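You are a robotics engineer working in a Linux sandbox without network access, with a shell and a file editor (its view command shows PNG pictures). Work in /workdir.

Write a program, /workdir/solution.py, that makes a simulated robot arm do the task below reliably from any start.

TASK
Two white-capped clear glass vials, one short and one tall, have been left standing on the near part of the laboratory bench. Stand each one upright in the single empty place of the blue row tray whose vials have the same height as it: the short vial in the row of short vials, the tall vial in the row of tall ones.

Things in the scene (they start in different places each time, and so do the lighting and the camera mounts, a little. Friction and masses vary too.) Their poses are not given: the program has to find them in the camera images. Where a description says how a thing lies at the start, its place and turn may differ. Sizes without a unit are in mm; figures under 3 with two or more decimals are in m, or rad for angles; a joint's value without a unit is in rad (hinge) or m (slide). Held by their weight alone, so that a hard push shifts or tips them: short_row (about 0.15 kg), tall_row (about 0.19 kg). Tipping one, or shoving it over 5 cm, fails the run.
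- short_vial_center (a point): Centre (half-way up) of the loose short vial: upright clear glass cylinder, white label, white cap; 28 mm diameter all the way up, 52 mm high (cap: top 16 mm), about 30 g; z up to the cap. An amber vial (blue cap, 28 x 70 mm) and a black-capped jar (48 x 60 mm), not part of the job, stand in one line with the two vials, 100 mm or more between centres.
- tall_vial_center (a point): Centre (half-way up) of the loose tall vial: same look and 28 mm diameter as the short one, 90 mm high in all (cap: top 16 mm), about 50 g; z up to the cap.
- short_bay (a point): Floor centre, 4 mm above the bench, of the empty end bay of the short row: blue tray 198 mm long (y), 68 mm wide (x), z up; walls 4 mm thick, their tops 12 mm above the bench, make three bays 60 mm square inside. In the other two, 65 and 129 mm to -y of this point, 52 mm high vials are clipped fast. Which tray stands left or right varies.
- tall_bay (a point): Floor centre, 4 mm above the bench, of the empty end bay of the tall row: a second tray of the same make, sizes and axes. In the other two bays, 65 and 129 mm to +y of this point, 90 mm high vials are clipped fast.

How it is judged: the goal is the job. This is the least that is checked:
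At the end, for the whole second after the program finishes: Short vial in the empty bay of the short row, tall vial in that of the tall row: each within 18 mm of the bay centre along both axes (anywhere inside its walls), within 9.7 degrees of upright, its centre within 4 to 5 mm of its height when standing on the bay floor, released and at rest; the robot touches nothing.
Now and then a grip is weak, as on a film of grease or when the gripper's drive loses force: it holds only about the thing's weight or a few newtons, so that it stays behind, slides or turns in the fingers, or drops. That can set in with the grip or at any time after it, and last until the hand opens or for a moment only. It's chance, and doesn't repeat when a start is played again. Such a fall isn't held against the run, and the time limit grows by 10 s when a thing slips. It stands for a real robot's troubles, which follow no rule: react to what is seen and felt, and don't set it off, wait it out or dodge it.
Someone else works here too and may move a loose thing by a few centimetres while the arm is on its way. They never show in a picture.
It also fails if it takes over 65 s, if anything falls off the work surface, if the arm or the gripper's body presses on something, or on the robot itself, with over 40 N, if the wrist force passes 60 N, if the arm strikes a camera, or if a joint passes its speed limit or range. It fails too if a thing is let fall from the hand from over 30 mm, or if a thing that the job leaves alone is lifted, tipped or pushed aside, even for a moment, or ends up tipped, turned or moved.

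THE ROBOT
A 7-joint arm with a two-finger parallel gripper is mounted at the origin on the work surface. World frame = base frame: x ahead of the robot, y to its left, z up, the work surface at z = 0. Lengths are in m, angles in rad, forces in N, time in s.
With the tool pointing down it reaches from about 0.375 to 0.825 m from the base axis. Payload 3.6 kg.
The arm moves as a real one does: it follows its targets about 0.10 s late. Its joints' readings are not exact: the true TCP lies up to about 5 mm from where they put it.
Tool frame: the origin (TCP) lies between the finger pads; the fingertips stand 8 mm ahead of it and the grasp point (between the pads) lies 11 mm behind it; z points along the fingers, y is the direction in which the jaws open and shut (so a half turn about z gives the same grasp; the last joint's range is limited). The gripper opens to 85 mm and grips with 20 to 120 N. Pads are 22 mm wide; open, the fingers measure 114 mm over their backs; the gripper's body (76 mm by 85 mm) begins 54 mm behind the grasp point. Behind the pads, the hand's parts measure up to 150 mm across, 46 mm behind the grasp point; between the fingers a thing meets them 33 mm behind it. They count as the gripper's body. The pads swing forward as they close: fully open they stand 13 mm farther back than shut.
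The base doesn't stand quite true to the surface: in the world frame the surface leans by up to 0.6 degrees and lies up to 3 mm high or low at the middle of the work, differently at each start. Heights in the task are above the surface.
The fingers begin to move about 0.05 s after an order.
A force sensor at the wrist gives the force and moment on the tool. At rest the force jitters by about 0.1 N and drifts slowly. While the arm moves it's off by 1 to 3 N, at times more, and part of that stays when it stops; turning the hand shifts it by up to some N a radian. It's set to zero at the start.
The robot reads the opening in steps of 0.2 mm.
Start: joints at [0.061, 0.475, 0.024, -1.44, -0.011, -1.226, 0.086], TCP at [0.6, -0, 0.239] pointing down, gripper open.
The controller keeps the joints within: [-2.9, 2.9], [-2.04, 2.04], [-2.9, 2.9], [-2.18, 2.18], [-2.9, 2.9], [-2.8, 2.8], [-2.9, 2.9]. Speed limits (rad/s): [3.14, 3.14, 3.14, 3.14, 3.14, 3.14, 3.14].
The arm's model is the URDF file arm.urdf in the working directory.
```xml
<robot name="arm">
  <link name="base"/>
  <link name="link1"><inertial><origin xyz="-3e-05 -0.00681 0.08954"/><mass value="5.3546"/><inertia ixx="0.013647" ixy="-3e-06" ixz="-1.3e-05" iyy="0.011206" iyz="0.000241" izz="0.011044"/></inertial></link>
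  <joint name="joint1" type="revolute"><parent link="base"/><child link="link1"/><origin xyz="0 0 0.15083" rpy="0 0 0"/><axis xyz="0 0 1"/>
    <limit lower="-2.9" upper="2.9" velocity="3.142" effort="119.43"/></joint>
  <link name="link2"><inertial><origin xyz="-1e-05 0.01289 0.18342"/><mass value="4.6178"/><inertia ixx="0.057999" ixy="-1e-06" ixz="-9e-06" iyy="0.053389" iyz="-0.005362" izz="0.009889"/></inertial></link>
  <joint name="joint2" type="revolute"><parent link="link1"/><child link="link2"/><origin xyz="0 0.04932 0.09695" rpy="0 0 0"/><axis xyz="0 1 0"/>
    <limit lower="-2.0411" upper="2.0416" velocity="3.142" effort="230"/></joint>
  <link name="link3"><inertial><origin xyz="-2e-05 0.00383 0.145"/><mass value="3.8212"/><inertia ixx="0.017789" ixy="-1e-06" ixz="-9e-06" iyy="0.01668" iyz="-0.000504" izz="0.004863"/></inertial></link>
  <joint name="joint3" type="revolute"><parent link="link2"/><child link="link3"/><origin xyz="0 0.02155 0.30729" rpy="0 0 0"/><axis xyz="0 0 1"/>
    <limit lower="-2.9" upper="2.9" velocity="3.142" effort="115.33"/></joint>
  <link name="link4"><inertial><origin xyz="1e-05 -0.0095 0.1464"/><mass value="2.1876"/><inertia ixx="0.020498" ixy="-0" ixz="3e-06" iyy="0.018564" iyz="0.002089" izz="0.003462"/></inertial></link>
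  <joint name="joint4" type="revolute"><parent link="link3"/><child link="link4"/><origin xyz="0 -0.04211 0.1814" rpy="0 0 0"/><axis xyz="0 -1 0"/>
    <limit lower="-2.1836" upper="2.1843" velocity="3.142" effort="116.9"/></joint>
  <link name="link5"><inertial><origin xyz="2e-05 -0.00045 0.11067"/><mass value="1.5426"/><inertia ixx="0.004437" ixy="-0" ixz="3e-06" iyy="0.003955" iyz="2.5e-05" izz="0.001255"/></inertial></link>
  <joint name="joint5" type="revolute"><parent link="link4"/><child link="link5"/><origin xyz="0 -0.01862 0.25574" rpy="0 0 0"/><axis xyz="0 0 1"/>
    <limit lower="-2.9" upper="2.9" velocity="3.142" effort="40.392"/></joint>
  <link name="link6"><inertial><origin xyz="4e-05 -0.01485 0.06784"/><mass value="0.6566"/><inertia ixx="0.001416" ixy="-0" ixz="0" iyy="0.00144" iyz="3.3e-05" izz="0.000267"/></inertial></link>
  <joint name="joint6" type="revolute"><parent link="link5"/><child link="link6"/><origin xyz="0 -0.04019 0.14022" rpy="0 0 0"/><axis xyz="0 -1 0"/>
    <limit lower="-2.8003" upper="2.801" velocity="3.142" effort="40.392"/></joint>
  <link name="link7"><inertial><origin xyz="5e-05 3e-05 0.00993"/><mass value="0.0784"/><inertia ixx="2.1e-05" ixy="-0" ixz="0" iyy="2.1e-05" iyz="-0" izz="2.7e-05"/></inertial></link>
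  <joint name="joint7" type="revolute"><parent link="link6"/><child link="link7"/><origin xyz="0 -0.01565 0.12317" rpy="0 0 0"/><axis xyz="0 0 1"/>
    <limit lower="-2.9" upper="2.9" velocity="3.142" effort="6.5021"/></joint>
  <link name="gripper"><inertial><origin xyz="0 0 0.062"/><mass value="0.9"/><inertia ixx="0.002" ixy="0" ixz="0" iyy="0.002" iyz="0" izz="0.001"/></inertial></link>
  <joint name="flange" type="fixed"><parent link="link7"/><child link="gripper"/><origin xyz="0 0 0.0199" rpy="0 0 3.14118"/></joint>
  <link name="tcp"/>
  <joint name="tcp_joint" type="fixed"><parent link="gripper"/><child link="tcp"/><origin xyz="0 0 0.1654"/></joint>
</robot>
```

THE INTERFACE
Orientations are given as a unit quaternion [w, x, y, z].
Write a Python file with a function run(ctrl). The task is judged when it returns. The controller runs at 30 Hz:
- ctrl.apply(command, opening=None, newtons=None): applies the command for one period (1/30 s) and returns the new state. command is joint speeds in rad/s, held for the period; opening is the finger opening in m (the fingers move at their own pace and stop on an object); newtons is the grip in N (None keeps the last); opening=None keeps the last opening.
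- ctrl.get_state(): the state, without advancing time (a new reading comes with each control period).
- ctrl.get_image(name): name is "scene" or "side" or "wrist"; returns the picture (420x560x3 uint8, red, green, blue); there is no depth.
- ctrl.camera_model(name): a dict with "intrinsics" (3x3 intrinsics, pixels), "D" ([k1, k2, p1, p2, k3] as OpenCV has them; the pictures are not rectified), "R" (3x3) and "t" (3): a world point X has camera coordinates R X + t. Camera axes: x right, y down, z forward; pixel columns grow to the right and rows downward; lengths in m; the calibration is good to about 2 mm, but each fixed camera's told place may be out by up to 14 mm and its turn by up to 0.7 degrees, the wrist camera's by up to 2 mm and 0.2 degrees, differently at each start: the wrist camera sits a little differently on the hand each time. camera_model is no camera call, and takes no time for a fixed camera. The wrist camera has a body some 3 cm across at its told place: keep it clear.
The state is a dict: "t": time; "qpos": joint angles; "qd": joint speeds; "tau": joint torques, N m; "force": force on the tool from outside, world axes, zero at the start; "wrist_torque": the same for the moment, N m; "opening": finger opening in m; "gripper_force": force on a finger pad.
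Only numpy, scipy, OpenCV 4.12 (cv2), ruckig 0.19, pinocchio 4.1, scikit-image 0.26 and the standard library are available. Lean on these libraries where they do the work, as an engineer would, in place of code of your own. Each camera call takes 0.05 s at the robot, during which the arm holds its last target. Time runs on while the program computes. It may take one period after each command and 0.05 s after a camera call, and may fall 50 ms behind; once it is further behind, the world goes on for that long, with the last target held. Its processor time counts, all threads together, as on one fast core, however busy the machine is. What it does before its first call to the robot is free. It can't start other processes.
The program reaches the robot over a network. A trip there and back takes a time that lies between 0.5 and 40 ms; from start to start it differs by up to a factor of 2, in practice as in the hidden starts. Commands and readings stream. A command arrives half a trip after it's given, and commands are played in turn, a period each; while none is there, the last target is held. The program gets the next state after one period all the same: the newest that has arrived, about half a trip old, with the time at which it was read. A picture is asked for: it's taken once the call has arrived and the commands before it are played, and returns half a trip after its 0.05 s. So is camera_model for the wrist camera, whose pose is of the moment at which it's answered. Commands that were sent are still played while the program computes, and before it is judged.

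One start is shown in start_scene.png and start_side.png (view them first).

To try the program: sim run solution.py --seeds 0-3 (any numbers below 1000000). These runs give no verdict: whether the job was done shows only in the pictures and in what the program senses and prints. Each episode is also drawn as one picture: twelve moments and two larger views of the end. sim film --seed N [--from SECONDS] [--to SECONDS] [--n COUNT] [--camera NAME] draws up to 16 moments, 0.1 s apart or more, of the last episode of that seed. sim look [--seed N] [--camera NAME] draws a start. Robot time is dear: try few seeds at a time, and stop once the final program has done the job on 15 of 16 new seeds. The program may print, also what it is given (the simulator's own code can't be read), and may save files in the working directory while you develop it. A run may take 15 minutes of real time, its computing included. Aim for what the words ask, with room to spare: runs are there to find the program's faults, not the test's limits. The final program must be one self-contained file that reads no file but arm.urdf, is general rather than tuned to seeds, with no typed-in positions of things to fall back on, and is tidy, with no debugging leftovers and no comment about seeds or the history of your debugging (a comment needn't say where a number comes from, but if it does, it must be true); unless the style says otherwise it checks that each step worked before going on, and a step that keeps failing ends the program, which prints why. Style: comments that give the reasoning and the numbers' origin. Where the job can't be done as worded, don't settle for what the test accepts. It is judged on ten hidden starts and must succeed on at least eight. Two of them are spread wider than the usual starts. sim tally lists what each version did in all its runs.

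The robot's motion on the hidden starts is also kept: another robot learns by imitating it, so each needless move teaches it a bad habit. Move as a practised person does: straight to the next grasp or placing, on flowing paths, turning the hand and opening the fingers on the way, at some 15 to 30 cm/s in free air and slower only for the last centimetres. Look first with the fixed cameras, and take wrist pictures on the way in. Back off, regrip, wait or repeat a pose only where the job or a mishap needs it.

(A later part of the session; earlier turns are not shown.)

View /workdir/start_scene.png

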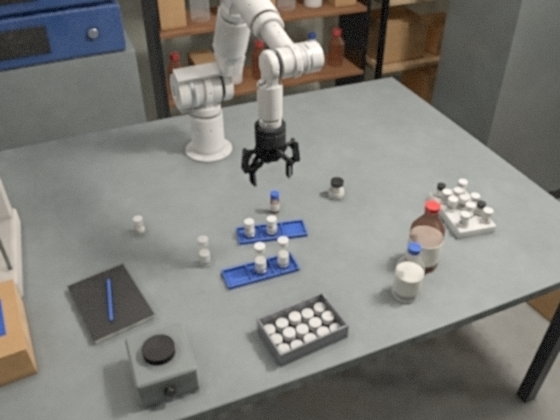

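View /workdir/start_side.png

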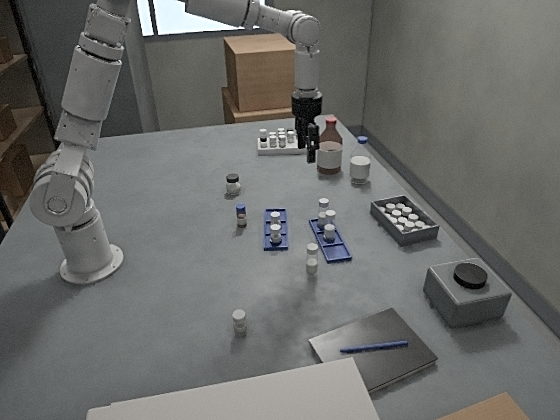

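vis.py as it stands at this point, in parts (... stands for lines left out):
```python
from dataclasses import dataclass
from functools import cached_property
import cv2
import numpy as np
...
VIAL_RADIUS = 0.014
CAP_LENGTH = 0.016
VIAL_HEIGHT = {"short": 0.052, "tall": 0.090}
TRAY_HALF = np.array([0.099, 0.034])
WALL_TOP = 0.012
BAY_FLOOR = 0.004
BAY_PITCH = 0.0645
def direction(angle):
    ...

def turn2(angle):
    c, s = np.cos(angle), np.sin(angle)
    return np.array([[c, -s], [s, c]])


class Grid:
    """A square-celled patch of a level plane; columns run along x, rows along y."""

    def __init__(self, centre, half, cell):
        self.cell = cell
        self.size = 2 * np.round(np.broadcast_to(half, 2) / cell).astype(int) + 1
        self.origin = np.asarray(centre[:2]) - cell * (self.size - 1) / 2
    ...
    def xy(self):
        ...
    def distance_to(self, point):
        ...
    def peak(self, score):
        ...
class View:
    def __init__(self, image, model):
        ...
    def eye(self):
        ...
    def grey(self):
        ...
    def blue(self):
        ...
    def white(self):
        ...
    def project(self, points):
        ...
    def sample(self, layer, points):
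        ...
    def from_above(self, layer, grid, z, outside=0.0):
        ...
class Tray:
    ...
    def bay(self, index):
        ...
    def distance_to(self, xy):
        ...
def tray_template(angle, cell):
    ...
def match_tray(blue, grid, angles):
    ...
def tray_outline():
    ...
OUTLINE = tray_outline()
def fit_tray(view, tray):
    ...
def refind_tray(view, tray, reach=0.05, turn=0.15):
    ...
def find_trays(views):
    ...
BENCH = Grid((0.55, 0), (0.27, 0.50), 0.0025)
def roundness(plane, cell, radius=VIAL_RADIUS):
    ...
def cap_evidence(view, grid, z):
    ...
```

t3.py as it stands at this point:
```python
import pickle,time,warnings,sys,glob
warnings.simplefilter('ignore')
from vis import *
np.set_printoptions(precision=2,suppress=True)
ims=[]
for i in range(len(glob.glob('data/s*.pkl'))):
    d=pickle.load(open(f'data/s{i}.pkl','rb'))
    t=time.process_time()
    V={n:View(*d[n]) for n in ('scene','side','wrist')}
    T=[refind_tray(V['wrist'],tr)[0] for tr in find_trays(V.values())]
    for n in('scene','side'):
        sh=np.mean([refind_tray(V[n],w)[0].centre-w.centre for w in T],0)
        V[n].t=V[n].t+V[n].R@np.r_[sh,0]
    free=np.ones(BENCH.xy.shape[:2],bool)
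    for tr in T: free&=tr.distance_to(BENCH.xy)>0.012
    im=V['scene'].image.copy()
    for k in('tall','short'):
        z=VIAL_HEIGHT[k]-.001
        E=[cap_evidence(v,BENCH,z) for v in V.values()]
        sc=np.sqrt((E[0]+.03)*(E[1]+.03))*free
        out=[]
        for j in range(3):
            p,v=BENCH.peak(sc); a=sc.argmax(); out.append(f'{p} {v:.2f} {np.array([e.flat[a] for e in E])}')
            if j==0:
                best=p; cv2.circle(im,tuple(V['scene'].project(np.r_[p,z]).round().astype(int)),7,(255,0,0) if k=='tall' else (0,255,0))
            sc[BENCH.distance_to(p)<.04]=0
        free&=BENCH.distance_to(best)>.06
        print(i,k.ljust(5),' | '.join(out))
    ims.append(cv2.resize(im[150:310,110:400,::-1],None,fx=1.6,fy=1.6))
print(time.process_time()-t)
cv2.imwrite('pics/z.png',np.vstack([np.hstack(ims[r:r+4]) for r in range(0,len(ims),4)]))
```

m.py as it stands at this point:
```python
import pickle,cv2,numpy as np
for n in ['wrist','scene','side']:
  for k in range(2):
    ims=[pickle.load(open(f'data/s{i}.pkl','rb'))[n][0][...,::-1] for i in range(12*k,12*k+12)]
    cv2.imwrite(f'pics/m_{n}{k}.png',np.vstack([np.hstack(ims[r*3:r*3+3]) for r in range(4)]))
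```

```bash
cd /workdir; cat > solution.py <<'E'
"""Stand the loose short and tall vials in the empty bays of their trays.

1. One picture from each camera gives the trays, the two vials and the things to keep clear of.
2. For each vial: fly over it, correcting the aim from wrist pictures, grip it by the cap, carry it
   over the bay, lower it until the wrist feels the floor, let go, and check it on the way up.
3. When a check fails, the vial is looked for again and the job goes on from where it is.

Units are m, rad, s and N. A hand pose is (x, y, z, yaw, lean) of the TCP: the jaws always open
level, yaw turns the hand about the vertical, and lean swings it about the jaw axis.
"""
from dataclasses import dataclass
from functools import cached_property
from itertools import product

import cv2
import numpy as np
import pinocchio as pin
from ruckig import InputParameter, OutputParameter, Ruckig
from scipy.optimize import least_squares

cv2.setNumThreads(1)

# Sizes from the task description.
VIAL_RADIUS = 0.014
CAP_LENGTH = 0.016
HEIGHT = {"short": 0.052, "tall": 0.090}
AMBER_SIZE = (0.014, 0.070)  # radius, height
JAR_SIZE = (0.024, 0.060)
TRAY_HALF = np.array([0.099, 0.034])
WALL_TOP = 0.012
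BAY_FLOOR = 0.004
BAY_PITCH = 0.0645
BAY_PLAY = 0.016  # how far off centre a 28 mm vial can stand in a 60 mm bay
FINGERTIP = 0.008  # ahead of the TCP
PAD_CENTRE = 0.011  # behind the TCP
REACH = (0.375, 0.825)
PERIOD = 1 / 30
CAMERA_CALL = 0.05
ARM_LAG = 0.10

# The cap's top shows as a twelve-sided disc; this is its mean radius, measured in wrist pictures.
CAP_TOP_RADIUS = 0.0136

# The pad centres go 16 mm below the top: 35 mm of pad lies on the vial, the palm stays 17 mm above
# the cap, and the fingertips stay 9 mm above the tray walls even with the short vial.
TOP_ABOVE_TCP = 0.016 + PAD_CENTRE
GRIP_FORCE = 20.0  # 40 times the heavier vial's weight, yet a bump slides the vial before 60 N
OPEN_TO_TAKE = 0.060  # 16 mm of room on each side
OPEN_TO_LEAVE = 0.048
HOLDING = (0.023, 0.032)  # openings that mean a vial is between the pads

LEVEL_SPEED = 0.27
LIFT_SPEED = 0.20
TOUCH_SPEED = 0.022  # contact is stiff (8 N/mm measured), so the last millimetres are crept
TOUCH_FORCE = 3.0  # the reading wanders by under 1 N while creeping
BUMP_FORCE = 10.0  # and by up to 5 N at speed
HEADROOM = 0.025
SIDE_ROOM = 0.040  # wide, as a loose thing may have been moved since it was seen
ATTEMPTS = 5


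class Mishap(Exception):
    """A step did not work, but looking again and retrying may mend it."""


class Failure(Exception):
    """The job cannot go on."""


def direction(angle):
    return np.array([np.cos(angle), np.sin(angle)])


def turn2(angle):
    c, s = direction(angle)
    return np.array([[c, -s], [s, c]])


def distance(a, b):
    return np.hypot(a[..., 0] - b[0], a[..., 1] - b[1])


def robust_solve(jacobian, offsets, stiffness, scales):
    """Linear least squares that ignores outliers, trusting a narrower band at each pass."""
    step = np.zeros(jacobian.shape[1])
    for scale in scales:
        weighted = jacobian.T / (1 + ((offsets - jacobian @ step) / scale) ** 2) ** 2
        step = np.linalg.solve(weighted @ jacobian + np.diag(stiffness), weighted @ offsets)
    return step, np.abs(offsets - jacobian @ step)


# ------------------------------------------------------------------------------------ pictures

class Grid:
    """A square-celled patch of a level plane; columns run along x, rows along y."""

    def __init__(self, centre, half, cell):
        self.cell = cell
        self.size = 2 * np.round(np.broadcast_to(half, 2) / cell).astype(int) + 1
        self.origin = np.asarray(centre[:2]) - cell * (self.size - 1) / 2

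    @cached_property
    def xy(self):
        return self.origin + self.cell * np.dstack(np.meshgrid(*map(np.arange, self.size)))

    def peak(self, score):
        _, value, _, cell = cv2.minMaxLoc(score)
        return self.origin + self.cell * np.array(cell), value


def bench_grid(cell):
    """The part of the bench ahead of the robot that the hand can reach."""
    return Grid(((REACH[1] + 0.25) / 2, 0), ((REACH[1] - 0.25) / 2, 0.55), cell)


class View:
    """A picture and its camera. Things of known height are sought on level planes seen from
    above, where they have their true size and shape whichever camera looks."""

    def __init__(self, image, model):
        self.image = image
        self.K, self.D = np.array(model["intrinsics"]), np.array(model["D"])
        self.R, self.t = np.array(model["R"]), np.array(model["t"])

    @property
    def eye(self):
        return -self.R.T @ self.t

    @cached_property
    def grey(self):
        return cv2.cvtColor(self.image, cv2.COLOR_RGB2GRAY).astype(np.float32)

    @cached_property
    def blue(self):
        """Blueness beyond the bench's own tint: about 0.25 on a tray, 0.06 on one in glare."""
        red, _, blue = cv2.split(self.image.astype(np.float32))
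        tint = (blue - red) / (blue + red + 100)
        return tint - np.median(tint[::8, ::8][self.grey[::8, ::8] > 70])

    @cached_property
    def white(self):
        """Log brightness of vial-sized spots over their surroundings, so it holds in shadow too."""
        dullest = cv2.GaussianBlur(self.image.min(axis=2), (0, 0), 1.0)
        level = np.log(dullest.astype(np.float32) + 10)
        around = np.log(cv2.medianBlur(dullest, 41).astype(np.float32) + 10)
        range_to_bench = self.eye[2] / -self.R[2, 2]
        width = int(4.5 * VIAL_RADIUS * self.K[0, 0] / range_to_bench) | 1
        spots = cv2.morphologyEx(level, cv2.MORPH_TOPHAT, np.ones((width, width), np.uint8))
        return np.minimum(level - around, spots)

    def project(self, points):
        pixels, _ = cv2.projectPoints(points.reshape(-1, 3), cv2.Rodrigues(self.R)[0], self.t, self.K, self.D)
        return pixels.reshape(*points.shape[:-1], 2)

    def sample(self, layer, xy, z):
        """The layer at a 2-D array of world points; NaN outside the picture."""
        points = np.dstack([xy, np.broadcast_to(z, xy.shape[:2])])
        return cv2.remap(layer, self.project(points).astype(np.float32), None, cv2.INTER_LINEAR,
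                         borderValue=np.nan)

    def from_above(self, layer, grid, z, outside=0.0):
        plane = np.array([[grid.cell, 0, grid.origin[0]], [0, grid.cell, grid.origin[1]], [0, 0, z]])
        to_camera = self.R @ plane
        to_camera[:, 2] += self.t
        maps = cv2.initUndistortRectifyMap(self.K, self.D, np.linalg.inv(to_camera), np.eye(3),
                                           tuple(grid.size), cv2.CV_32FC1)
        return cv2.remap(layer, *maps, cv2.INTER_LINEAR, borderValue=outside)

    def register(self, points, pixels):
        """Correct the camera's told pose so that the points fall on the pixels.

        The correction is held to the size of error the task names (up to 14 mm and 0.7 degrees)."""
        R, eye = self.R, self.eye

        def misfit(change):
            self.R = pin.exp3(0.007 * change[:3]) @ R
            self.t = -self.R @ (eye + 0.008 * change[3:])
            return np.r_[(self.project(points) - pixels).ravel(), change]

        misfit(least_squares(misfit, np.zeros(6), method="lm", max_nfev=30).x)


# --------------------------------------------------------------------------------------- trays

@dataclass
class Tray:
    centre: np.ndarray
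    angle: float  # of the long axis; once the tray is told apart, it points to the empty bay

    def bay(self, index=1):
        return self.centre + index * BAY_PITCH * direction(self.angle)

    def distance_to(self, xy):
        beyond = np.maximum(np.abs((xy - self.centre) @ turn2(self.angle)) - TRAY_HALF, 0)
        return np.hypot(beyond[..., 0], beyond[..., 1])

    def outline(self):
        """Points around the rim, from the centre, and their outward normals; the ends come first."""
        along, across = np.linspace(-0.093, 0.093, 24), np.linspace(-0.028, 0.028, 12)
        rows = [(s * TRAY_HALF[0], v, s, 0) for s in (-1, 1) for v in across]
        rows += [(u, s * TRAY_HALF[1], 0, s) for s in (-1, 1) for u in along]
        return [part @ turn2(self.angle).T for part in np.hsplit(np.array(rows), 2)]


def match_trays(blue, grid, angles):
    """For each cell, how well a blue rectangle with no blue around it fits, and at which angle."""
    blue = np.clip((blue - 0.02) / 0.06, 0, 1)
    patch = Grid((0, 0), TRAY_HALF[0] + 0.02, grid.cell)
    scores = []
    for angle in angles:
        edge = (np.abs(patch.xy @ turn2(angle)) - TRAY_HALF).max(-1)
        # The inside counts for less than the rim: vials and glare hide much of it.
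        template = np.select([edge < -0.010, edge < 0, edge < 0.010], [0.4, 1.0, -0.7]).astype(np.float32)
        scores.append(cv2.filter2D(blue, -1, template / template[template > 0].sum(),
                                   borderType=cv2.BORDER_CONSTANT))
    return np.max(scores, axis=0), angles[np.argmax(scores, axis=0)]


def fit_tray(view, tray):
    """Pull a tray's outline onto the edge of the blue. Returns it and the share seen of its ends
    or of its sides, whichever is less, as both are needed to fix its place."""
    for reach in (0.015, 0.009):
        arm, normal = tray.outline()
        steps = np.arange(-reach, reach, 0.0006)
        xy = (tray.centre + arm)[:, None] + steps[:, None] * normal[:, None]
        # Where a wall faces the camera the blue ends at its foot, elsewhere at its top.
        z = np.where(((view.eye[:2] - tray.centre - arm) * normal).sum(1) > 0, 0, WALL_TOP)[:, None]
        blue, grey = view.sample(np.dstack([view.blue, view.grey]), xy, z).transpose(2, 0, 1)
        is_blue = blue > np.maximum(0.45 * blue.max(1, keepdims=True), 0.03)
        last = len(steps) - 1 - np.argmax(is_blue[:, ::-1], axis=1)
        not_finger = grey[np.arange(len(arm)), np.minimum(last + 5, len(steps) - 1)] > 45
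        seen = (last < len(steps) - 4) & not_finger
        # Unknowns: shift, turn, and two that absorb blur and the bench's unknown height.
        moment = arm[:, 0] * normal[:, 1] - arm[:, 1] * normal[:, 0]
        jacobian = np.column_stack([normal, moment, np.ones(len(arm)), (arm * normal).sum(1)])
        step, error = robust_solve(jacobian[seen], steps[last[seen]], [0.02, 0.02, 0.001, 2.0, 0.005],
                                   [0.008, 0.004, 0.002, 0.0015, 0.001, 0.001])
        tray = Tray(tray.centre + step[:2], tray.angle + step[2])
    seen[seen] = error < 0.002
    return tray, min(seen[:24].mean(), seen[24:].mean())


def refind_tray(view, tray):
    """The tray as this view shows it, within 6 cm of where it is thought to be, or None."""
    fitted, seen = fit_tray(view, tray)
    if seen < 0.6:
        grid = Grid(tray.centre, TRAY_HALF[0] + 0.08, 0.004)
        blue = view.from_above(view.blue, grid, WALL_TOP / 2, outside=0.04)
        score, angle = match_trays(blue, grid, tray.angle + np.array([-0.15, 0, 0.15]))
        score[distance(grid.xy, tray.centre) > 0.06] = -1
        other, other_seen = fit_tray(view, Tray(grid.peak(score)[0], angle.flat[score.argmax()]))
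        if other_seen > seen + 0.1:
            fitted, seen = other, other_seen
    return fitted if seen > 0.25 else None


def find_trays(views):
    """The two trays, to a centimetre or two."""
    grid = bench_grid(0.008)
    planes = np.array([view.from_above(view.blue, grid, WALL_TOP / 2, np.nan) for view in views])
    blue = np.nansum(planes, axis=0) / np.maximum(np.isfinite(planes).sum(0), 1).astype(np.float32)
    score, angle = match_trays(blue, grid, np.radians(np.arange(0, 180, 10)))
    trays = []
    for _ in range(2):
        trays.append(Tray(grid.peak(score)[0], angle.flat[score.argmax()]))
        score[trays[-1].distance_to(grid.xy) < 0.06] = -1
    return trays


# ---------------------------------------------------------------------------------------- caps

def edge_field(plane, softness):
    """Brightness gradient scaled to at most 1, so that faint edges count almost as much as strong."""
    plane = cv2.GaussianBlur(plane, (0, 0), 0.8)
    gx, gy = (cv2.Sobel(plane, -1, *order, scale=0.125) for order in ((1, 0), (0, 1)))
    norm = cv2.magnitude(gx, gy) + softness
    return gx / norm, gy / norm


def ring_filter(field, cell, radius, harmonic):
    """Mean agreement of a vector field with the direction pattern around a circle."""
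    patch = Grid((0, 0), radius + 2 * cell, cell)
    weight = np.exp(-0.5 * ((distance(patch.xy, (0, 0)) - radius) / (0.8 * cell)) ** 2)
    inward = harmonic * np.arctan2(-patch.xy[..., 1], -patch.xy[..., 0])
    return sum(cv2.filter2D(part, -1, (wave(inward) * weight / weight.sum()).astype(np.float32))
               for part, wave in zip(field, (np.cos, np.sin)))


def disc_map(view, layer, grid, z, radius, gain=1.0):
    """0 to 1: how much each cell looks like the centre of a disc in which the layer is high."""
    field = edge_field(gain * view.from_above(layer, grid, z), 2.0)
    return np.clip(ring_filter(field, grid.cell, radius, 1), 0, 1)


def cap_map(view, grid, z):
    white = cv2.GaussianBlur(view.from_above(view.white, grid, z), (0, 0), 0.005 / grid.cell)
    return disc_map(view, view.grey, grid, z, VIAL_RADIUS) * np.sqrt(np.clip(white / 0.15, 0, 1))


def agreement(maps, grid):
    """Where at least two views see the same thing; any one may be blocked by the hand or a vial.

    Each map is first widened by the 8 mm that the cameras may still disagree."""
    size = 2 * round(0.008 / grid.cell) + 1
    disc = cv2.getStructuringElement(cv2.MORPH_ELLIPSE, (size, size))
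    a, b, c = (cv2.GaussianBlur(cv2.dilate(m, disc), (0, 0), 0.004 / grid.cell) + 0.03 for m in maps)
    return np.sqrt(np.maximum(np.maximum(a * b, a * c), b * c)) + 0.2 * np.minimum(np.minimum(a, b), c)


def find_cap(view, guess, reach):
    """The centre of a cap's top near a 3-D guess in a close view, and the share of its rim seen.

    Under the hand a cap is in shadow and may be darker than the bench, so the rim is taken as an
    edge of either sign. The rim's size in the picture gives the distance."""
    z = guess[2]
    cell = max(0.0005, (view.eye[2] - z) / view.K[0, 0])
    grid = Grid(guess, reach + VIAL_RADIUS + 3 * cell, cell)
    gx, gy = edge_field(view.from_above(view.grey, grid, z), 1.5)
    score = ring_filter((gx * gx - gy * gy, 2 * gx * gy), cell, CAP_TOP_RADIUS, 2)
    score[distance(grid.xy, guess) > reach] = -1
    centre, strength = grid.peak(score)

    spokes = direction(np.linspace(0, 2 * np.pi, 48, endpoint=False)).T
    radii = CAP_TOP_RADIUS + np.arange(-0.0018, 0.0019, 0.0002)
    grey = np.nan_to_num(view.sample(view.grey, centre + radii[:, None] * spokes[:, None], z))
    slope = np.abs(grey[:, 2:] - grey[:, :-2])
    step, error = robust_solve(np.column_stack([spokes, np.ones(len(spokes))]),
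                               radii[1:-1][slope.argmax(1)] - CAP_TOP_RADIUS, [0.1] * 3,
                               [0.001, 0.0006, 0.0004, 0.0004])
    on_plane = np.r_[centre + step[:2], z]
    top = view.eye + (on_plane - view.eye) * CAP_TOP_RADIUS / (CAP_TOP_RADIUS + step[2])
    return top, np.sqrt(max(strength, 0) * np.mean(error < 0.0005))


# ----------------------------------------------------------------------------------- the bench

@dataclass
class Thing:
    """An upright cylinder standing on the bench, as something to keep clear of."""
    xy: np.ndarray
    radius: float
    top: float


@dataclass
class Vial:
    kind: str
    xy: np.ndarray
    floor: float = 0.0  # height of what it stands on
    sure: bool = True

    @property
    def top(self):
        return np.r_[self.xy, self.floor + HEIGHT[self.kind]]


class Bench:
    """What is known of the things on the bench."""

    def __init__(self, fixed, wrist):
        self.grid = bench_grid(0.003)
        views = [*fixed, wrist]
        trays = self.locate_trays(fixed, wrist)
        caps = {kind: self.caps(views, HEIGHT[kind] + BAY_FLOOR / 2) for kind in HEIGHT}
        self.trays = self.tell_apart(trays, caps)

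        # Loose things stand on the near part of the bench and not in a tray. That leaves out the
        # boxes of other white-capped vials at the rim of the arm's reach.
        radius = distance(self.grid.xy, (0, 0))
        free = (radius > REACH[0] - 0.05) & (radius < REACH[1] - 0.07)
        for tray in trays:
            free &= tray.distance_to(self.grid.xy) > 0.010

        def take(score):
            xy, value = self.grid.peak(score * free)
            free[distance(self.grid.xy, xy) < 0.06] = False
            return xy, value

        # The tall vial goes first, because the top of its white filling can pass for a short cap.
        self.vials = {}
        for kind in ("tall", "short"):
            xy, value = take(caps[kind])
            self.vials[kind] = Vial(kind, xy, sure=value > 0.6)
        amber = [disc_map(v, v.blue, self.grid, AMBER_SIZE[1], AMBER_SIZE[0], gain=200) for v in views]
        jar = [disc_map(v, v.grey, self.grid, JAR_SIZE[1], JAR_SIZE[0], gain=-0.3) for v in views]
        self.others = [Thing(take(agreement(maps, self.grid))[0], *size)
                       for maps, size in ((amber, AMBER_SIZE), (jar, JAR_SIZE))]

    @staticmethod
    def locate_trays(fixed, wrist):
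        """The wrist camera is the best calibrated, so it places the trays, and the trays then
        serve as marks to correct the fixed cameras, which are out by up to 3 cm at the bench."""
        rough = find_trays([*fixed, wrist])
        exact = [refind_tray(wrist, tray) for tray in rough]

        def marks(trays):
            return np.array([[*tray.bay(i), WALL_TOP / 2] for tray in trays for i in (-1, 1)])

        for view in fixed:
            pairs = [(tray, refind_tray(view, tray)) for tray in exact if tray]
            pairs = [pair for pair in pairs if pair[1]]
            if pairs:
                true, seen = zip(*pairs)
                view.register(marks(true), view.project(marks(seen)))
        trays = [a or refind_tray(fixed[0], b) or refind_tray(fixed[1], b) for a, b in zip(exact, rough)]
        if not all(trays):
            raise Failure("two blue trays were not found")
        return trays

    def caps(self, views, z):
        return agreement([cap_map(view, self.grid, z) for view in views], self.grid)

    def tell_apart(self, trays, caps):
        """Choose the short and tall row, and their empty ends, that best explain the caps seen."""
        def support(tray, kind):
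            cells = [np.round((tray.bay(i) - self.grid.origin) / self.grid.cell).astype(int) for i in (-1, 0, 1)]
            far, middle, empty = (caps[kind][row, column] for column, row in np.clip(cells, 0, self.grid.size - 1))
            return far + middle - empty

        options = [{"short": Tray(a.centre, a.angle + flip_a), "tall": Tray(b.centre, b.angle + flip_b)}
                   for a, b in (trays, trays[::-1]) for flip_a, flip_b in product((0, np.pi), repeat=2)]
        return max(options, key=lambda option: sum(support(tray, kind) for kind, tray in option.items()))

    def obstacles(self, except_for=None):
        things = list(self.others)
        things += [Thing(v.xy, VIAL_RADIUS, v.top[2]) for v in self.vials.values() if v is not except_for]
        for kind, tray in self.trays.items():
            things += [Thing(tray.bay(i), VIAL_RADIUS, BAY_FLOOR + HEIGHT[kind]) for i in (-1, 0)]
            things += [Thing(tray.centre + arm, 0.002, WALL_TOP) for arm in tray.outline()[0][::2]]
        return things


# ------------------------------------------------------------------------------------ the hand

def hand_rotation(yaw, lean):
    """Tool axes in the world. Positive lean points the fingers back, away from the camera's side."""
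    return pin.rpy.rpyToMatrix(np.pi, lean, yaw)


def hand_boxes(opening, load=0.0):
    """Boxes (low corner, high corner) in the tool frame around the parts of the hand, from the
    task's sizes, and around a vial that hangs `load` below the TCP."""
    fingers, knuckles = opening / 2 + 0.0145, max(opening / 2 + 0.033, 0.064)
    boxes = [[(-0.012, -fingers, -0.030), (0.012, fingers, FINGERTIP)],
             [(-0.020, -knuckles, -0.100), (0.020, knuckles, -0.030)],
             [(-0.043, -0.043, -0.300), (0.043, 0.043, -0.065)],
             [(0.060, -0.030, -0.155), (0.100, 0.010, -0.115)]]  # the wrist camera
    if load:
        boxes.append([(-VIAL_RADIUS, -VIAL_RADIUS, 0), (VIAL_RADIUS, VIAL_RADIUS, load)])
    return np.array(boxes)


def box_corners(boxes):
    return np.stack([boxes[:, choice, range(3)] for choice in product((0, 1), repeat=3)], axis=1)


def crowding(pose, boxes, things):
    """0 when the hand has 25 mm of room all round, rising to 1 and more where it would touch."""
    rotation, position = hand_rotation(*pose[3:]), np.asarray(pose[:3])
    near = [t for t in things if distance(t.xy, position) < 0.3]
    cost = 0.0
    if near:
        # Each thing is tested at points around its top and half way up.
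        rim = direction(np.linspace(0, 2 * np.pi, 10, endpoint=False)).T
        shape = np.array([[*spoke, level] for level in (0.5, 1) for spoke in rim])
        size = np.array([[t.radius, t.radius, t.top] for t in near])
        points = np.array([[*t.xy, 0] for t in near])[:, None] + size[:, None] * shape
        local = ((points - position) @ rotation)[:, :, None]
        gap = np.linalg.norm(np.maximum(np.maximum(boxes[:, 0] - local, local - boxes[:, 1]), 0), axis=-1).min((1, 2))
        # Tray walls are below the fingertips, where 10 mm is room enough.
        cost = np.max(np.clip(1 - gap / np.where(size[:, 2] > WALL_TOP, 0.025, 0.010), 0, 1) ** 2)
    # The bottles and boxes beyond the arm's reach are not mapped, so the hand keeps inside it.
    outermost = distance(box_corners(boxes) @ rotation.T + position, (0, 0)).max()
    return cost + np.clip((outermost - REACH[1]) / 0.05 + 0.5, 0, 1) ** 2


def heights_needed(start, goal, boxes, things, side_room, headroom):
    """For a straight flight: the distances at which parts of the hand come near a thing, and the
    TCP heights that clear it there."""
    corners = np.concatenate([box_corners(boxes) @ hand_rotation(0, lean).T
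                              for lean in np.linspace(start[4], goal[4], 3)])
    reach, drop = distance(corners, (0, 0)).max(1), -corners[..., 2].min(1)
    length = distance(goal, start)
    heading = (goal[:2] - start[:2]) / max(length, 1e-6)
    offset = np.array([t.xy for t in things]) - start[:2]
    along = np.clip(offset @ heading, 0, length)
    aside = distance(offset - along[:, None] * heading, (0, 0))[:, None]
    within = np.array([t.radius for t in things])[:, None] + reach + side_room
    first = np.maximum(along[:, None] - np.sqrt(np.maximum(within ** 2 - aside ** 2, 0)), 0)
    height = np.array([t.top for t in things])[:, None] + drop + headroom
    return np.r_[0, first[aside < within]], np.r_[drop.max() + headroom, height[aside < within]]


# ------------------------------------------------------------------------------------- the arm

class Glide:
    """A jerk-limited move of a few coordinates whose goal may change at any time."""

    def __init__(self, position, acceleration):
        count = len(position)
        self.otg, self.input, self.output = Ruckig(count, PERIOD), InputParameter(count), OutputParameter(count)
        self.input.max_acceleration = acceleration
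        self.input.max_jerk = [10 * a for a in acceleration]
        self.input.max_velocity = [1.0] * count
        self.reset(position)

    def reset(self, position):
        self.input.current_position = self.input.target_position = list(position)
        self.input.current_velocity = self.input.current_acceleration = [0.0] * len(position)
        self.input.target_velocity = [0.0] * len(position)
        self.time_left = 0.0

    @property
    def position(self):
        return np.array(self.input.current_position)

    @property
    def speed(self):
        return np.array(self.input.current_velocity)

    def aim(self, goal, speed, end_speed=0.0):
        self.input.target_position, self.input.max_velocity = list(goal), list(speed)
        self.input.target_velocity = [end_speed] * len(goal)
        self.time_left = np.inf

    def ahead(self, seconds):
        return np.array(self.output.trajectory.at_time(self.output.time + min(seconds, self.time_left))[0])

    def advance(self):
        self.otg.update(self.input, self.output)
        self.output.pass_to_input(self.input)
        self.time_left = max(self.output.trajectory.duration - self.output.time, 0.0)


class Arm:
    """Moves the hand. Level travel and height glide separately, so that overlapping them in time
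    rounds the corners of the path."""

    def __init__(self, ctrl, model):
        self.ctrl, self.model, self.data = ctrl, model, model.createData()
        self.tcp = model.getFrameId("tcp")
        self.state = ctrl.get_state()
        self.q = np.array(self.state["qpos"])
        self.home = self.q.copy()
        frame = self.frame(self.q)
        self.camera = ctrl.camera_model("wrist")
        self.mount = pin.SE3(np.array(self.camera["R"]), np.array(self.camera["t"])) * frame
        x, y, z = frame.translation
        yaw = np.arctan2(frame.rotation[1, 0], frame.rotation[0, 0])
        self.level = Glide([x, y, yaw, 0.0], [1.0, 1.0, 6.0, 4.0])
        self.lift = Glide([z], [1.2])
        self.askew = pin.log3(frame.rotation @ hand_rotation(yaw, 0).T)
        self.sag = np.zeros(3)
        self.sent = [(self.state["t"], *frame.translation)]
        self.opening = self.state["opening"]

    def frame(self, q):
        pin.framesForwardKinematics(self.model, self.data, np.asarray(q))
        return self.data.oMf[self.tcp].copy()

    @property
    def pose(self):
        """The pose being commanded; the arm is about 0.1 s behind it."""
        return np.insert(self.level.position, 2, self.lift.position)

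    @property
    def position(self):
        return self.frame(self.state["qpos"]).translation

    def aim_level(self, pose):
        # The axes move in step, so limiting the faster one limits the speed along the line.
        way = np.abs(pose[:2] - self.pose[:2]) + 1e-6
        speed = max(LEVEL_SPEED * way.max() / np.hypot(*way), np.abs(self.level.speed[:2]).max())
        self.level.aim(np.delete(pose, 2), [speed, speed, 1.8, 1.3])

    def aim_height(self, z, speed=LIFT_SPEED, end_speed=0.0):
        self.lift.aim([z], [speed], end_speed)

    def solve(self, q, position, rotation):
        """Two damped Newton steps to the pose; the spare joint drifts back to the start posture."""
        for _ in range(2):
            frame = self.frame(q)
            J = pin.computeFrameJacobian(self.model, self.data, q, self.tcp, pin.LOCAL_WORLD_ALIGNED)
            inverse = J.T @ np.linalg.inv(J @ J.T + 1e-5 * np.eye(6))
            error = np.r_[position - frame.translation, pin.log3(rotation @ frame.rotation.T)]
            step = inverse @ error
            pull = np.zeros(7)
            pull[2] = (self.home[2] - q[2]) * min(3 * np.abs(step).max(), 0.1)
            q = q + step + pull - inverse @ J @ pull
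        return q

    def tick(self):
        self.level.advance()
        self.lift.advance()
        self.askew *= 0.85
        pose = self.pose
        q = self.solve(self.q, pose[:3] - self.sag, pin.exp3(self.askew) @ hand_rotation(*pose[3:]))
        q = np.clip(q, self.model.lowerPositionLimit + 0.02, self.model.upperPositionLimit - 0.02)
        velocity = (q - self.q) / PERIOD
        velocity /= max(1.0, np.abs(velocity).max() / 2.4)  # three quarters of the joints' limit
        self.q = self.q + velocity * PERIOD
        self.state = self.ctrl.apply(velocity, opening=self.opening, newtons=GRIP_FORCE)

        # The readings settle a few mm from the targets. That offset is learnt mostly while the
        # hand is slow and free, as lag and contact would spoil it.
        self.sent = self.sent[-9:] + [(self.state["t"], *self.frame(self.q).translation)]
        times, *axes = np.transpose(self.sent)
        due = np.array([np.interp(self.state["t"] - ARM_LAG - PERIOD / 2, times, axis) for axis in axes])
        speed = np.r_[[np.hypot(*self.level.speed[:2])] * 2, abs(self.lift.speed[0])]
        if np.linalg.norm(self.state["force"]) < TOUCH_FORCE:
            self.sag += 0.15 / (1 + (speed / 0.05) ** 2) * (self.position - due - self.sag)

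    def wait(self, seconds):
        for _ in range(round(seconds / PERIOD)):
            self.tick()

    def finish(self):
        while self.level.time_left or self.lift.time_left:
            self.tick()

    def stop_descent(self):
        """Take back the 0.1 s by which the target has run ahead into whatever was touched."""
        self.lift.reset([self.position[2] + 0.0005])

    def look(self):
        """A wrist picture, and the TCP's frame when it was taken: at the start of the camera call."""
        before = self.state
        image = self.ctrl.get_image("wrist")
        self.state = after = self.ctrl.get_state()
        since = max(after["t"] - CAMERA_CALL - before["t"], 0.0)
        frame = self.frame(np.array(before["qpos"]) + min(since, ARM_LAG) * np.array(before["qd"]))
        self.sent.append((after["t"], *self.sent[-1][1:]))
        camera = self.mount * frame.inverse()
        return View(image, {**self.camera, "R": camera.rotation, "t": camera.translation}), frame


# ------------------------------------------------------------------------------------- the job

class Job:
    def __init__(self, ctrl, model):
        self.ctrl = ctrl
        self.fixed = {name: View(ctrl.get_image(name), ctrl.camera_model(name)) for name in ("scene", "side")}
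        self.arm = Arm(ctrl, model)
        self.bench = Bench(list(self.fixed.values()), self.arm.look()[0])
        self.load = 0.0  # how far the foot of the vial in hand is below the TCP

    def run(self):
        for kind in self.order():
            for attempt in range(ATTEMPTS):
                try:
                    if attempt:
                        self.find_again(kind)
                    self.take(self.bench.vials[kind])
                    self.put(self.bench.vials[kind])
                    break
                except Mishap as mishap:
                    print(f"{kind} vial: {mishap}")
            else:
                raise Failure(f"the {kind} vial was not placed in {ATTEMPTS} attempts")
        self.arm.finish()

    def order(self):
        """A vial that was seen clearly goes first; otherwise the order with the shorter way."""
        def cost(kinds):
            vials, trays = self.bench.vials, self.bench.trays
            stops = [self.arm.pose[:2]] + [xy for k in kinds for xy in (vials[k].xy, trays[k].bay())]
            return not vials[kinds[0]].sure, np.linalg.norm(np.diff(stops, axis=0), axis=1).sum()

        return min(("short", "tall"), ("tall", "short"), key=cost)

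    def roomy_pose(self, position, opening, things):
        """A vial is round, so the hand turns only as far as it must to clear its neighbours."""
        yaw = self.arm.pose[3]
        poses = [np.r_[position, y, 0] for y in yaw + np.radians(np.arange(-120, 121, 10)) if abs(y) < 1.9]
        boxes = hand_boxes(opening)
        things = [t for t in things if distance(t.xy, position) < 0.15]
        return min(poses, key=lambda pose: crowding(pose, boxes, things) + 0.04 * abs(pose[3] - yaw))

    def fly(self, goal, things, lowest_entry, correct, rising_look=None):
        """Up, over and down towards `goal`, in one sweep; returns while the hand is still going
        down, at the height where it may start to touch things, with the corrected goal.

        `correct(goal, last)` takes a wrist picture and returns a better goal. It is called once on
        the way in and once more just in time to stop above the things."""
        arm = self.arm
        boxes = hand_boxes(arm.opening if not self.load else 2 * VIAL_RADIUS, self.load)
        entry = max(lowest_entry, heights_needed(goal, goal, boxes, things, 0.010, 0.008)[1].max())
        gaps, heights = heights_needed(arm.pose, goal, boxes, things, SIDE_ROOM, HEADROOM)
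        cruise = max(heights.max(), entry + 0.028)

        if arm.pose[2] < cruise:
            arm.aim_height(cruise)
            # Level travel starts as soon as the rise will be ahead of it at every obstacle.
            while True:
                self.tick()
                if rising_look and rising_look():
                    rising_look = None
                if all(arm.lift.ahead(gap / LEVEL_SPEED + 0.1)[0] > height - 0.010
                       for gap, height in zip(gaps, heights) if height > arm.pose[2]):
                    break
        arm.aim_level(goal)
        self.tick()
        if arm.pose[2] > cruise:
            arm.aim_height(cruise, np.clip((arm.pose[2] - cruise) / max(arm.level.time_left - 0.2, 0.1), 0.02, LIFT_SPEED))
        while arm.level.time_left > 0.55:
            self.tick()
            if rising_look and rising_look():
                rising_look = None
        goal = correct(goal, False)
        arm.aim_level(goal)

        for _ in range(4):
            while arm.level.time_left > (arm.pose[2] - entry) / LIFT_SPEED + 0.05 or arm.lift.speed[0] > 0.1:
                self.tick()
            arm.aim_height(goal[2], end_speed=-TOUCH_SPEED if self.load else 0.0)
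            while arm.pose[2] > entry + 0.020:
                self.tick()
            previous, goal = goal, correct(goal, True)
            arm.aim_level(goal)
            if distance(goal, previous) < 0.008:
                arm.aim_height(goal[2], end_speed=-TOUCH_SPEED if self.load else 0.0)
                return goal
            arm.aim_height(entry + 0.020)
        raise Mishap("its place keeps changing")

    def tick(self):
        self.arm.tick()
        if self.load and self.arm.state["opening"] < HOLDING[0]:
            raise Mishap("it slipped out of the fingers")

    def descend(self):
        """Finish the descent under way, stopping if the hand meets something."""
        arm = self.arm
        while arm.lift.time_left > PERIOD:
            self.tick()
            if arm.state["force"][2] > BUMP_FORCE:
                arm.stop_descent()
                return False
        return True

    def take(self, vial):
        arm = self.arm
        things = self.bench.obstacles(except_for=vial)
        arm.opening = OPEN_TO_TAKE
        height = HEIGHT[vial.kind]

        def correct(goal, last):
            view, _ = arm.look()
            top, seen = find_cap(view, vial.top, 0.06)
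            print("cap", last, (top - vial.top) * 1e3, round(seen, 2))
            if seen > 0.45:
                vial.xy, vial.floor = top[:2], top[2] - height
            elif last:
                raise Mishap("its cap is not where it was seen")
            return np.r_[vial.top - [0, 0, TOP_ABOVE_TCP], goal[3:]]

        goal = self.roomy_pose(vial.top - [0, 0, TOP_ABOVE_TCP], OPEN_TO_TAKE, things)
        goal = self.fly(goal, things, vial.top[2] + FINGERTIP + 0.008, correct)
        if not self.descend():
            raise Mishap("the hand met something on the way down to it")
        self.grip()
        self.load = height - TOP_ABOVE_TCP
        print("took", arm.position * 1e3, (arm.position - goal[:3]) * 1e3, np.degrees(goal[3]), arm.state["force"])

    def grip(self):
        arm = self.arm
        arm.opening = 0.0
        for _ in range(30):
            before = arm.state["opening"]
            arm.tick()
            if before < HOLDING[1] and before - arm.state["opening"] < 0.0005:
                break
        if not HOLDING[0] < arm.state["opening"] < HOLDING[1]:
            raise Mishap("the fingers did not close on it")

    def slid(self, view, frame):
        """How far the vial has slid down between the pads, or None if its cap is not made out."""
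        fits = [find_cap(view, frame.translation + [0, 0, TOP_ABOVE_TCP - slide], 0.006)
                for slide in np.arange(0, 0.033, 0.008)]
        top, seen = max(fits, key=lambda fit: fit[1])
        print("hand", (top - frame.translation) * 1e3, round(seen, 2))
        return frame.translation[2] + TOP_ABOVE_TCP - top[2] if seen > 0.4 else None

    def put(self, vial):
        arm, kind = self.arm, vial.kind
        things = self.bench.obstacles(except_for=vial)
        lifted_from = arm.position[2]

        def check_lift():
            if arm.position[2] < lifted_from + 0.015:
                return False
            self.slid(*arm.look())
            return True

        def correct(goal, last):
            view, frame = arm.look()
            self.slid(view, frame)
            tray = refind_tray(view, self.bench.trays[kind])
            print("tray", last, tray and (tray.bay() - goal[:2]) * 1e3)
            self.bench.trays[kind] = tray or self.bench.trays[kind]
            return np.r_[self.bench.trays[kind].bay(), goal[2:]]

        expected = lifted_from + BAY_FLOOR
        goal = self.roomy_pose(np.r_[self.bench.trays[kind].bay(), expected], OPEN_TO_LEAVE, things)
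        goal[2] += 0.008
        goal = self.fly(goal, things, 0.0, correct, check_lift)
        if not self.descend():
            raise Mishap("it met something above the bay floor")
        touched = self.touch_down(expected - 0.009)
        print("put", touched, (arm.position[2] - expected) * 1e3, (arm.position - goal[:3]) * 1e3, np.degrees(goal[3]))
        vial.xy, vial.floor = goal[:2], arm.position[2] - self.load
        self.let_go()

        arm.aim_height(vial.top[2] + 0.060)
        while arm.position[2] < vial.top[2] + 0.005:
            arm.tick()
        top, seen = find_cap(arm.look()[0], vial.top, 0.025)
        print("placed", (top - vial.top) * 1e3, round(seen, 2))

    def touch_down(self, lowest):
        """Creep down until the floor is felt; False if it was not by `lowest`."""
        arm = self.arm
        arm.aim_height(lowest, TOUCH_SPEED)
        forces = [arm.state["force"][2]]
        while arm.lift.time_left:
            self.tick()
            forces.append(arm.state["force"][2])
            if forces[-1] - np.median(forces) > TOUCH_FORCE:
                arm.stop_descent()
                return True
        return False

    def let_go(self):
        self.load = 0.0
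        self.arm.opening = OPEN_TO_LEAVE
        for _ in range(30):
            self.arm.tick()
            if self.arm.state["opening"] > HOLDING[1]:
                return
        raise Failure("the fingers do not open")

    def find_again(self, kind):
        self.load = 0.0
        self.arm.opening = OPEN_TO_TAKE
        self.arm.aim_level(self.arm.pose)
        self.arm.aim_height(0.2)
        self.arm.finish()
        self.arm.wait(1)
        self.arm.look()
        for name in self.fixed:
            self.ctrl.get_image(name)
        raise Failure("lost")


def run(ctrl):
    model = pin.buildModelFromUrdf("arm.urdf")
    try:
        Job(ctrl, model).run()
        print("Both vials stand in their bays.")
    except Failure as failure:
        print(f"Stopped: {failure}.")
E
cat > t4.py <<'E'
import pickle,time,glob
from solution import *
np.set_printoptions(precision=3,suppress=True)
ims=[]
for i in range(len(glob.glob('data/s*.pkl'))):
    d=pickle.load(open(f'data/s{i}.pkl','rb'))
    t=time.process_time()
    V=[View(*d[n]) for n in ('scene','side','wrist')]
    b=Bench(V[:2],V[2]); t=time.process_time()-t
    im=cv2.resize(V[0].image,None,fx=2,fy=2)
    def c(p,col): cv2.circle(im,tuple((2*V[0].project(np.array(p))+.5).round().astype(int)),11,col)
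    for k,col in(('tall',(255,0,0)),('short',(0,255,0))):
        c(b.vials[k].top,col); c(np.r_[b.trays[k].bay(),.004],col)
    for o,col in zip(b.others,((255,255,0),(255,0,255))): c(np.r_[o.xy,o.top],col)
    print(i,[v.sure for v in b.vials.values()],[round(x.angle%(2*np.pi),2) for x in b.trays.values()],round(t,2))
    ims.append(cv2.resize(im[300:620,220:800,::-1],None,fx=.8,fy=.8,interpolation=cv2.INTER_AREA))
for k in range(0,len(ims),24):
  cv2.imwrite(f'pics/z{k//24}.png',np.vstack([np.hstack(ims[r:r+4]) for r in range(k,k+24,4)]))
E
python t4.py
```

View /workdir/pics/z0.png

```text
0 [True, True] [np.float64(1.79), np.float64(4.67)] 0.18
1 [True, True] [np.float64(1.33), np.float64(4.83)] 0.17
2 [True, True] [np.float64(1.36), np.float64(4.49)] 0.18
3 [True, True] [np.float64(1.46), np.float64(4.48)] 0.16
4 [True, True] [np.float64(1.61), np.float64(4.54)] 0.16
5 [True, True] [np.float64(1.36), np.float64(4.55)] 0.18
6 [True, True] [np.float64(1.51), np.float64(4.63)] 0.17
7 [True, True] [np.float64(1.44), np.float64(4.88)] 0.18
8 [True, True] [np.float64(1.71), np.float64(4.65)] 0.19
9 [True, True] [np.float64(1.71), np.float64(4.92)] 0.16
10 [True, True] [np.float64(1.39), np.float64(4.89)] 0.17
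11 [True, True] [np.float64(1.33), np.float64(4.53)] 0.17
12 [True, True] [np.float64(1.45), np.float64(4.46)] 0.17
13 [True, True] [np.float64(1.41), np.float64(4.52)] 0.21
14 [True, True] [np.float64(1.75), np.float64(4.82)] 0.22
15 [True, True] [np.float64(1.34), np.float64(4.64)] 0.16
16 [True, True] [np.float64(1.5), np.float64(4.76)] 0.16
17 [True, True] [np.float64(1.49), np.float64(4.89)] 0.17
18 [True, True] [np.float64(1.36), np.float64(4.75)] 0.18
19 [True, True] [np.float64(1.34), np.float64(4.73)] 0.15
20 [True, True] [np.float64(1.58), np.float64(4.96)] 0.16
21 [True, True] [np.float64(1.36), np.float64(4.52)] 0.16
22 [True, True] [np.float64(1.65), np.float64(4.88)] 0.17
23 [True, True] [np.float64(1.37), np.float64(4.57)] 0.16
```

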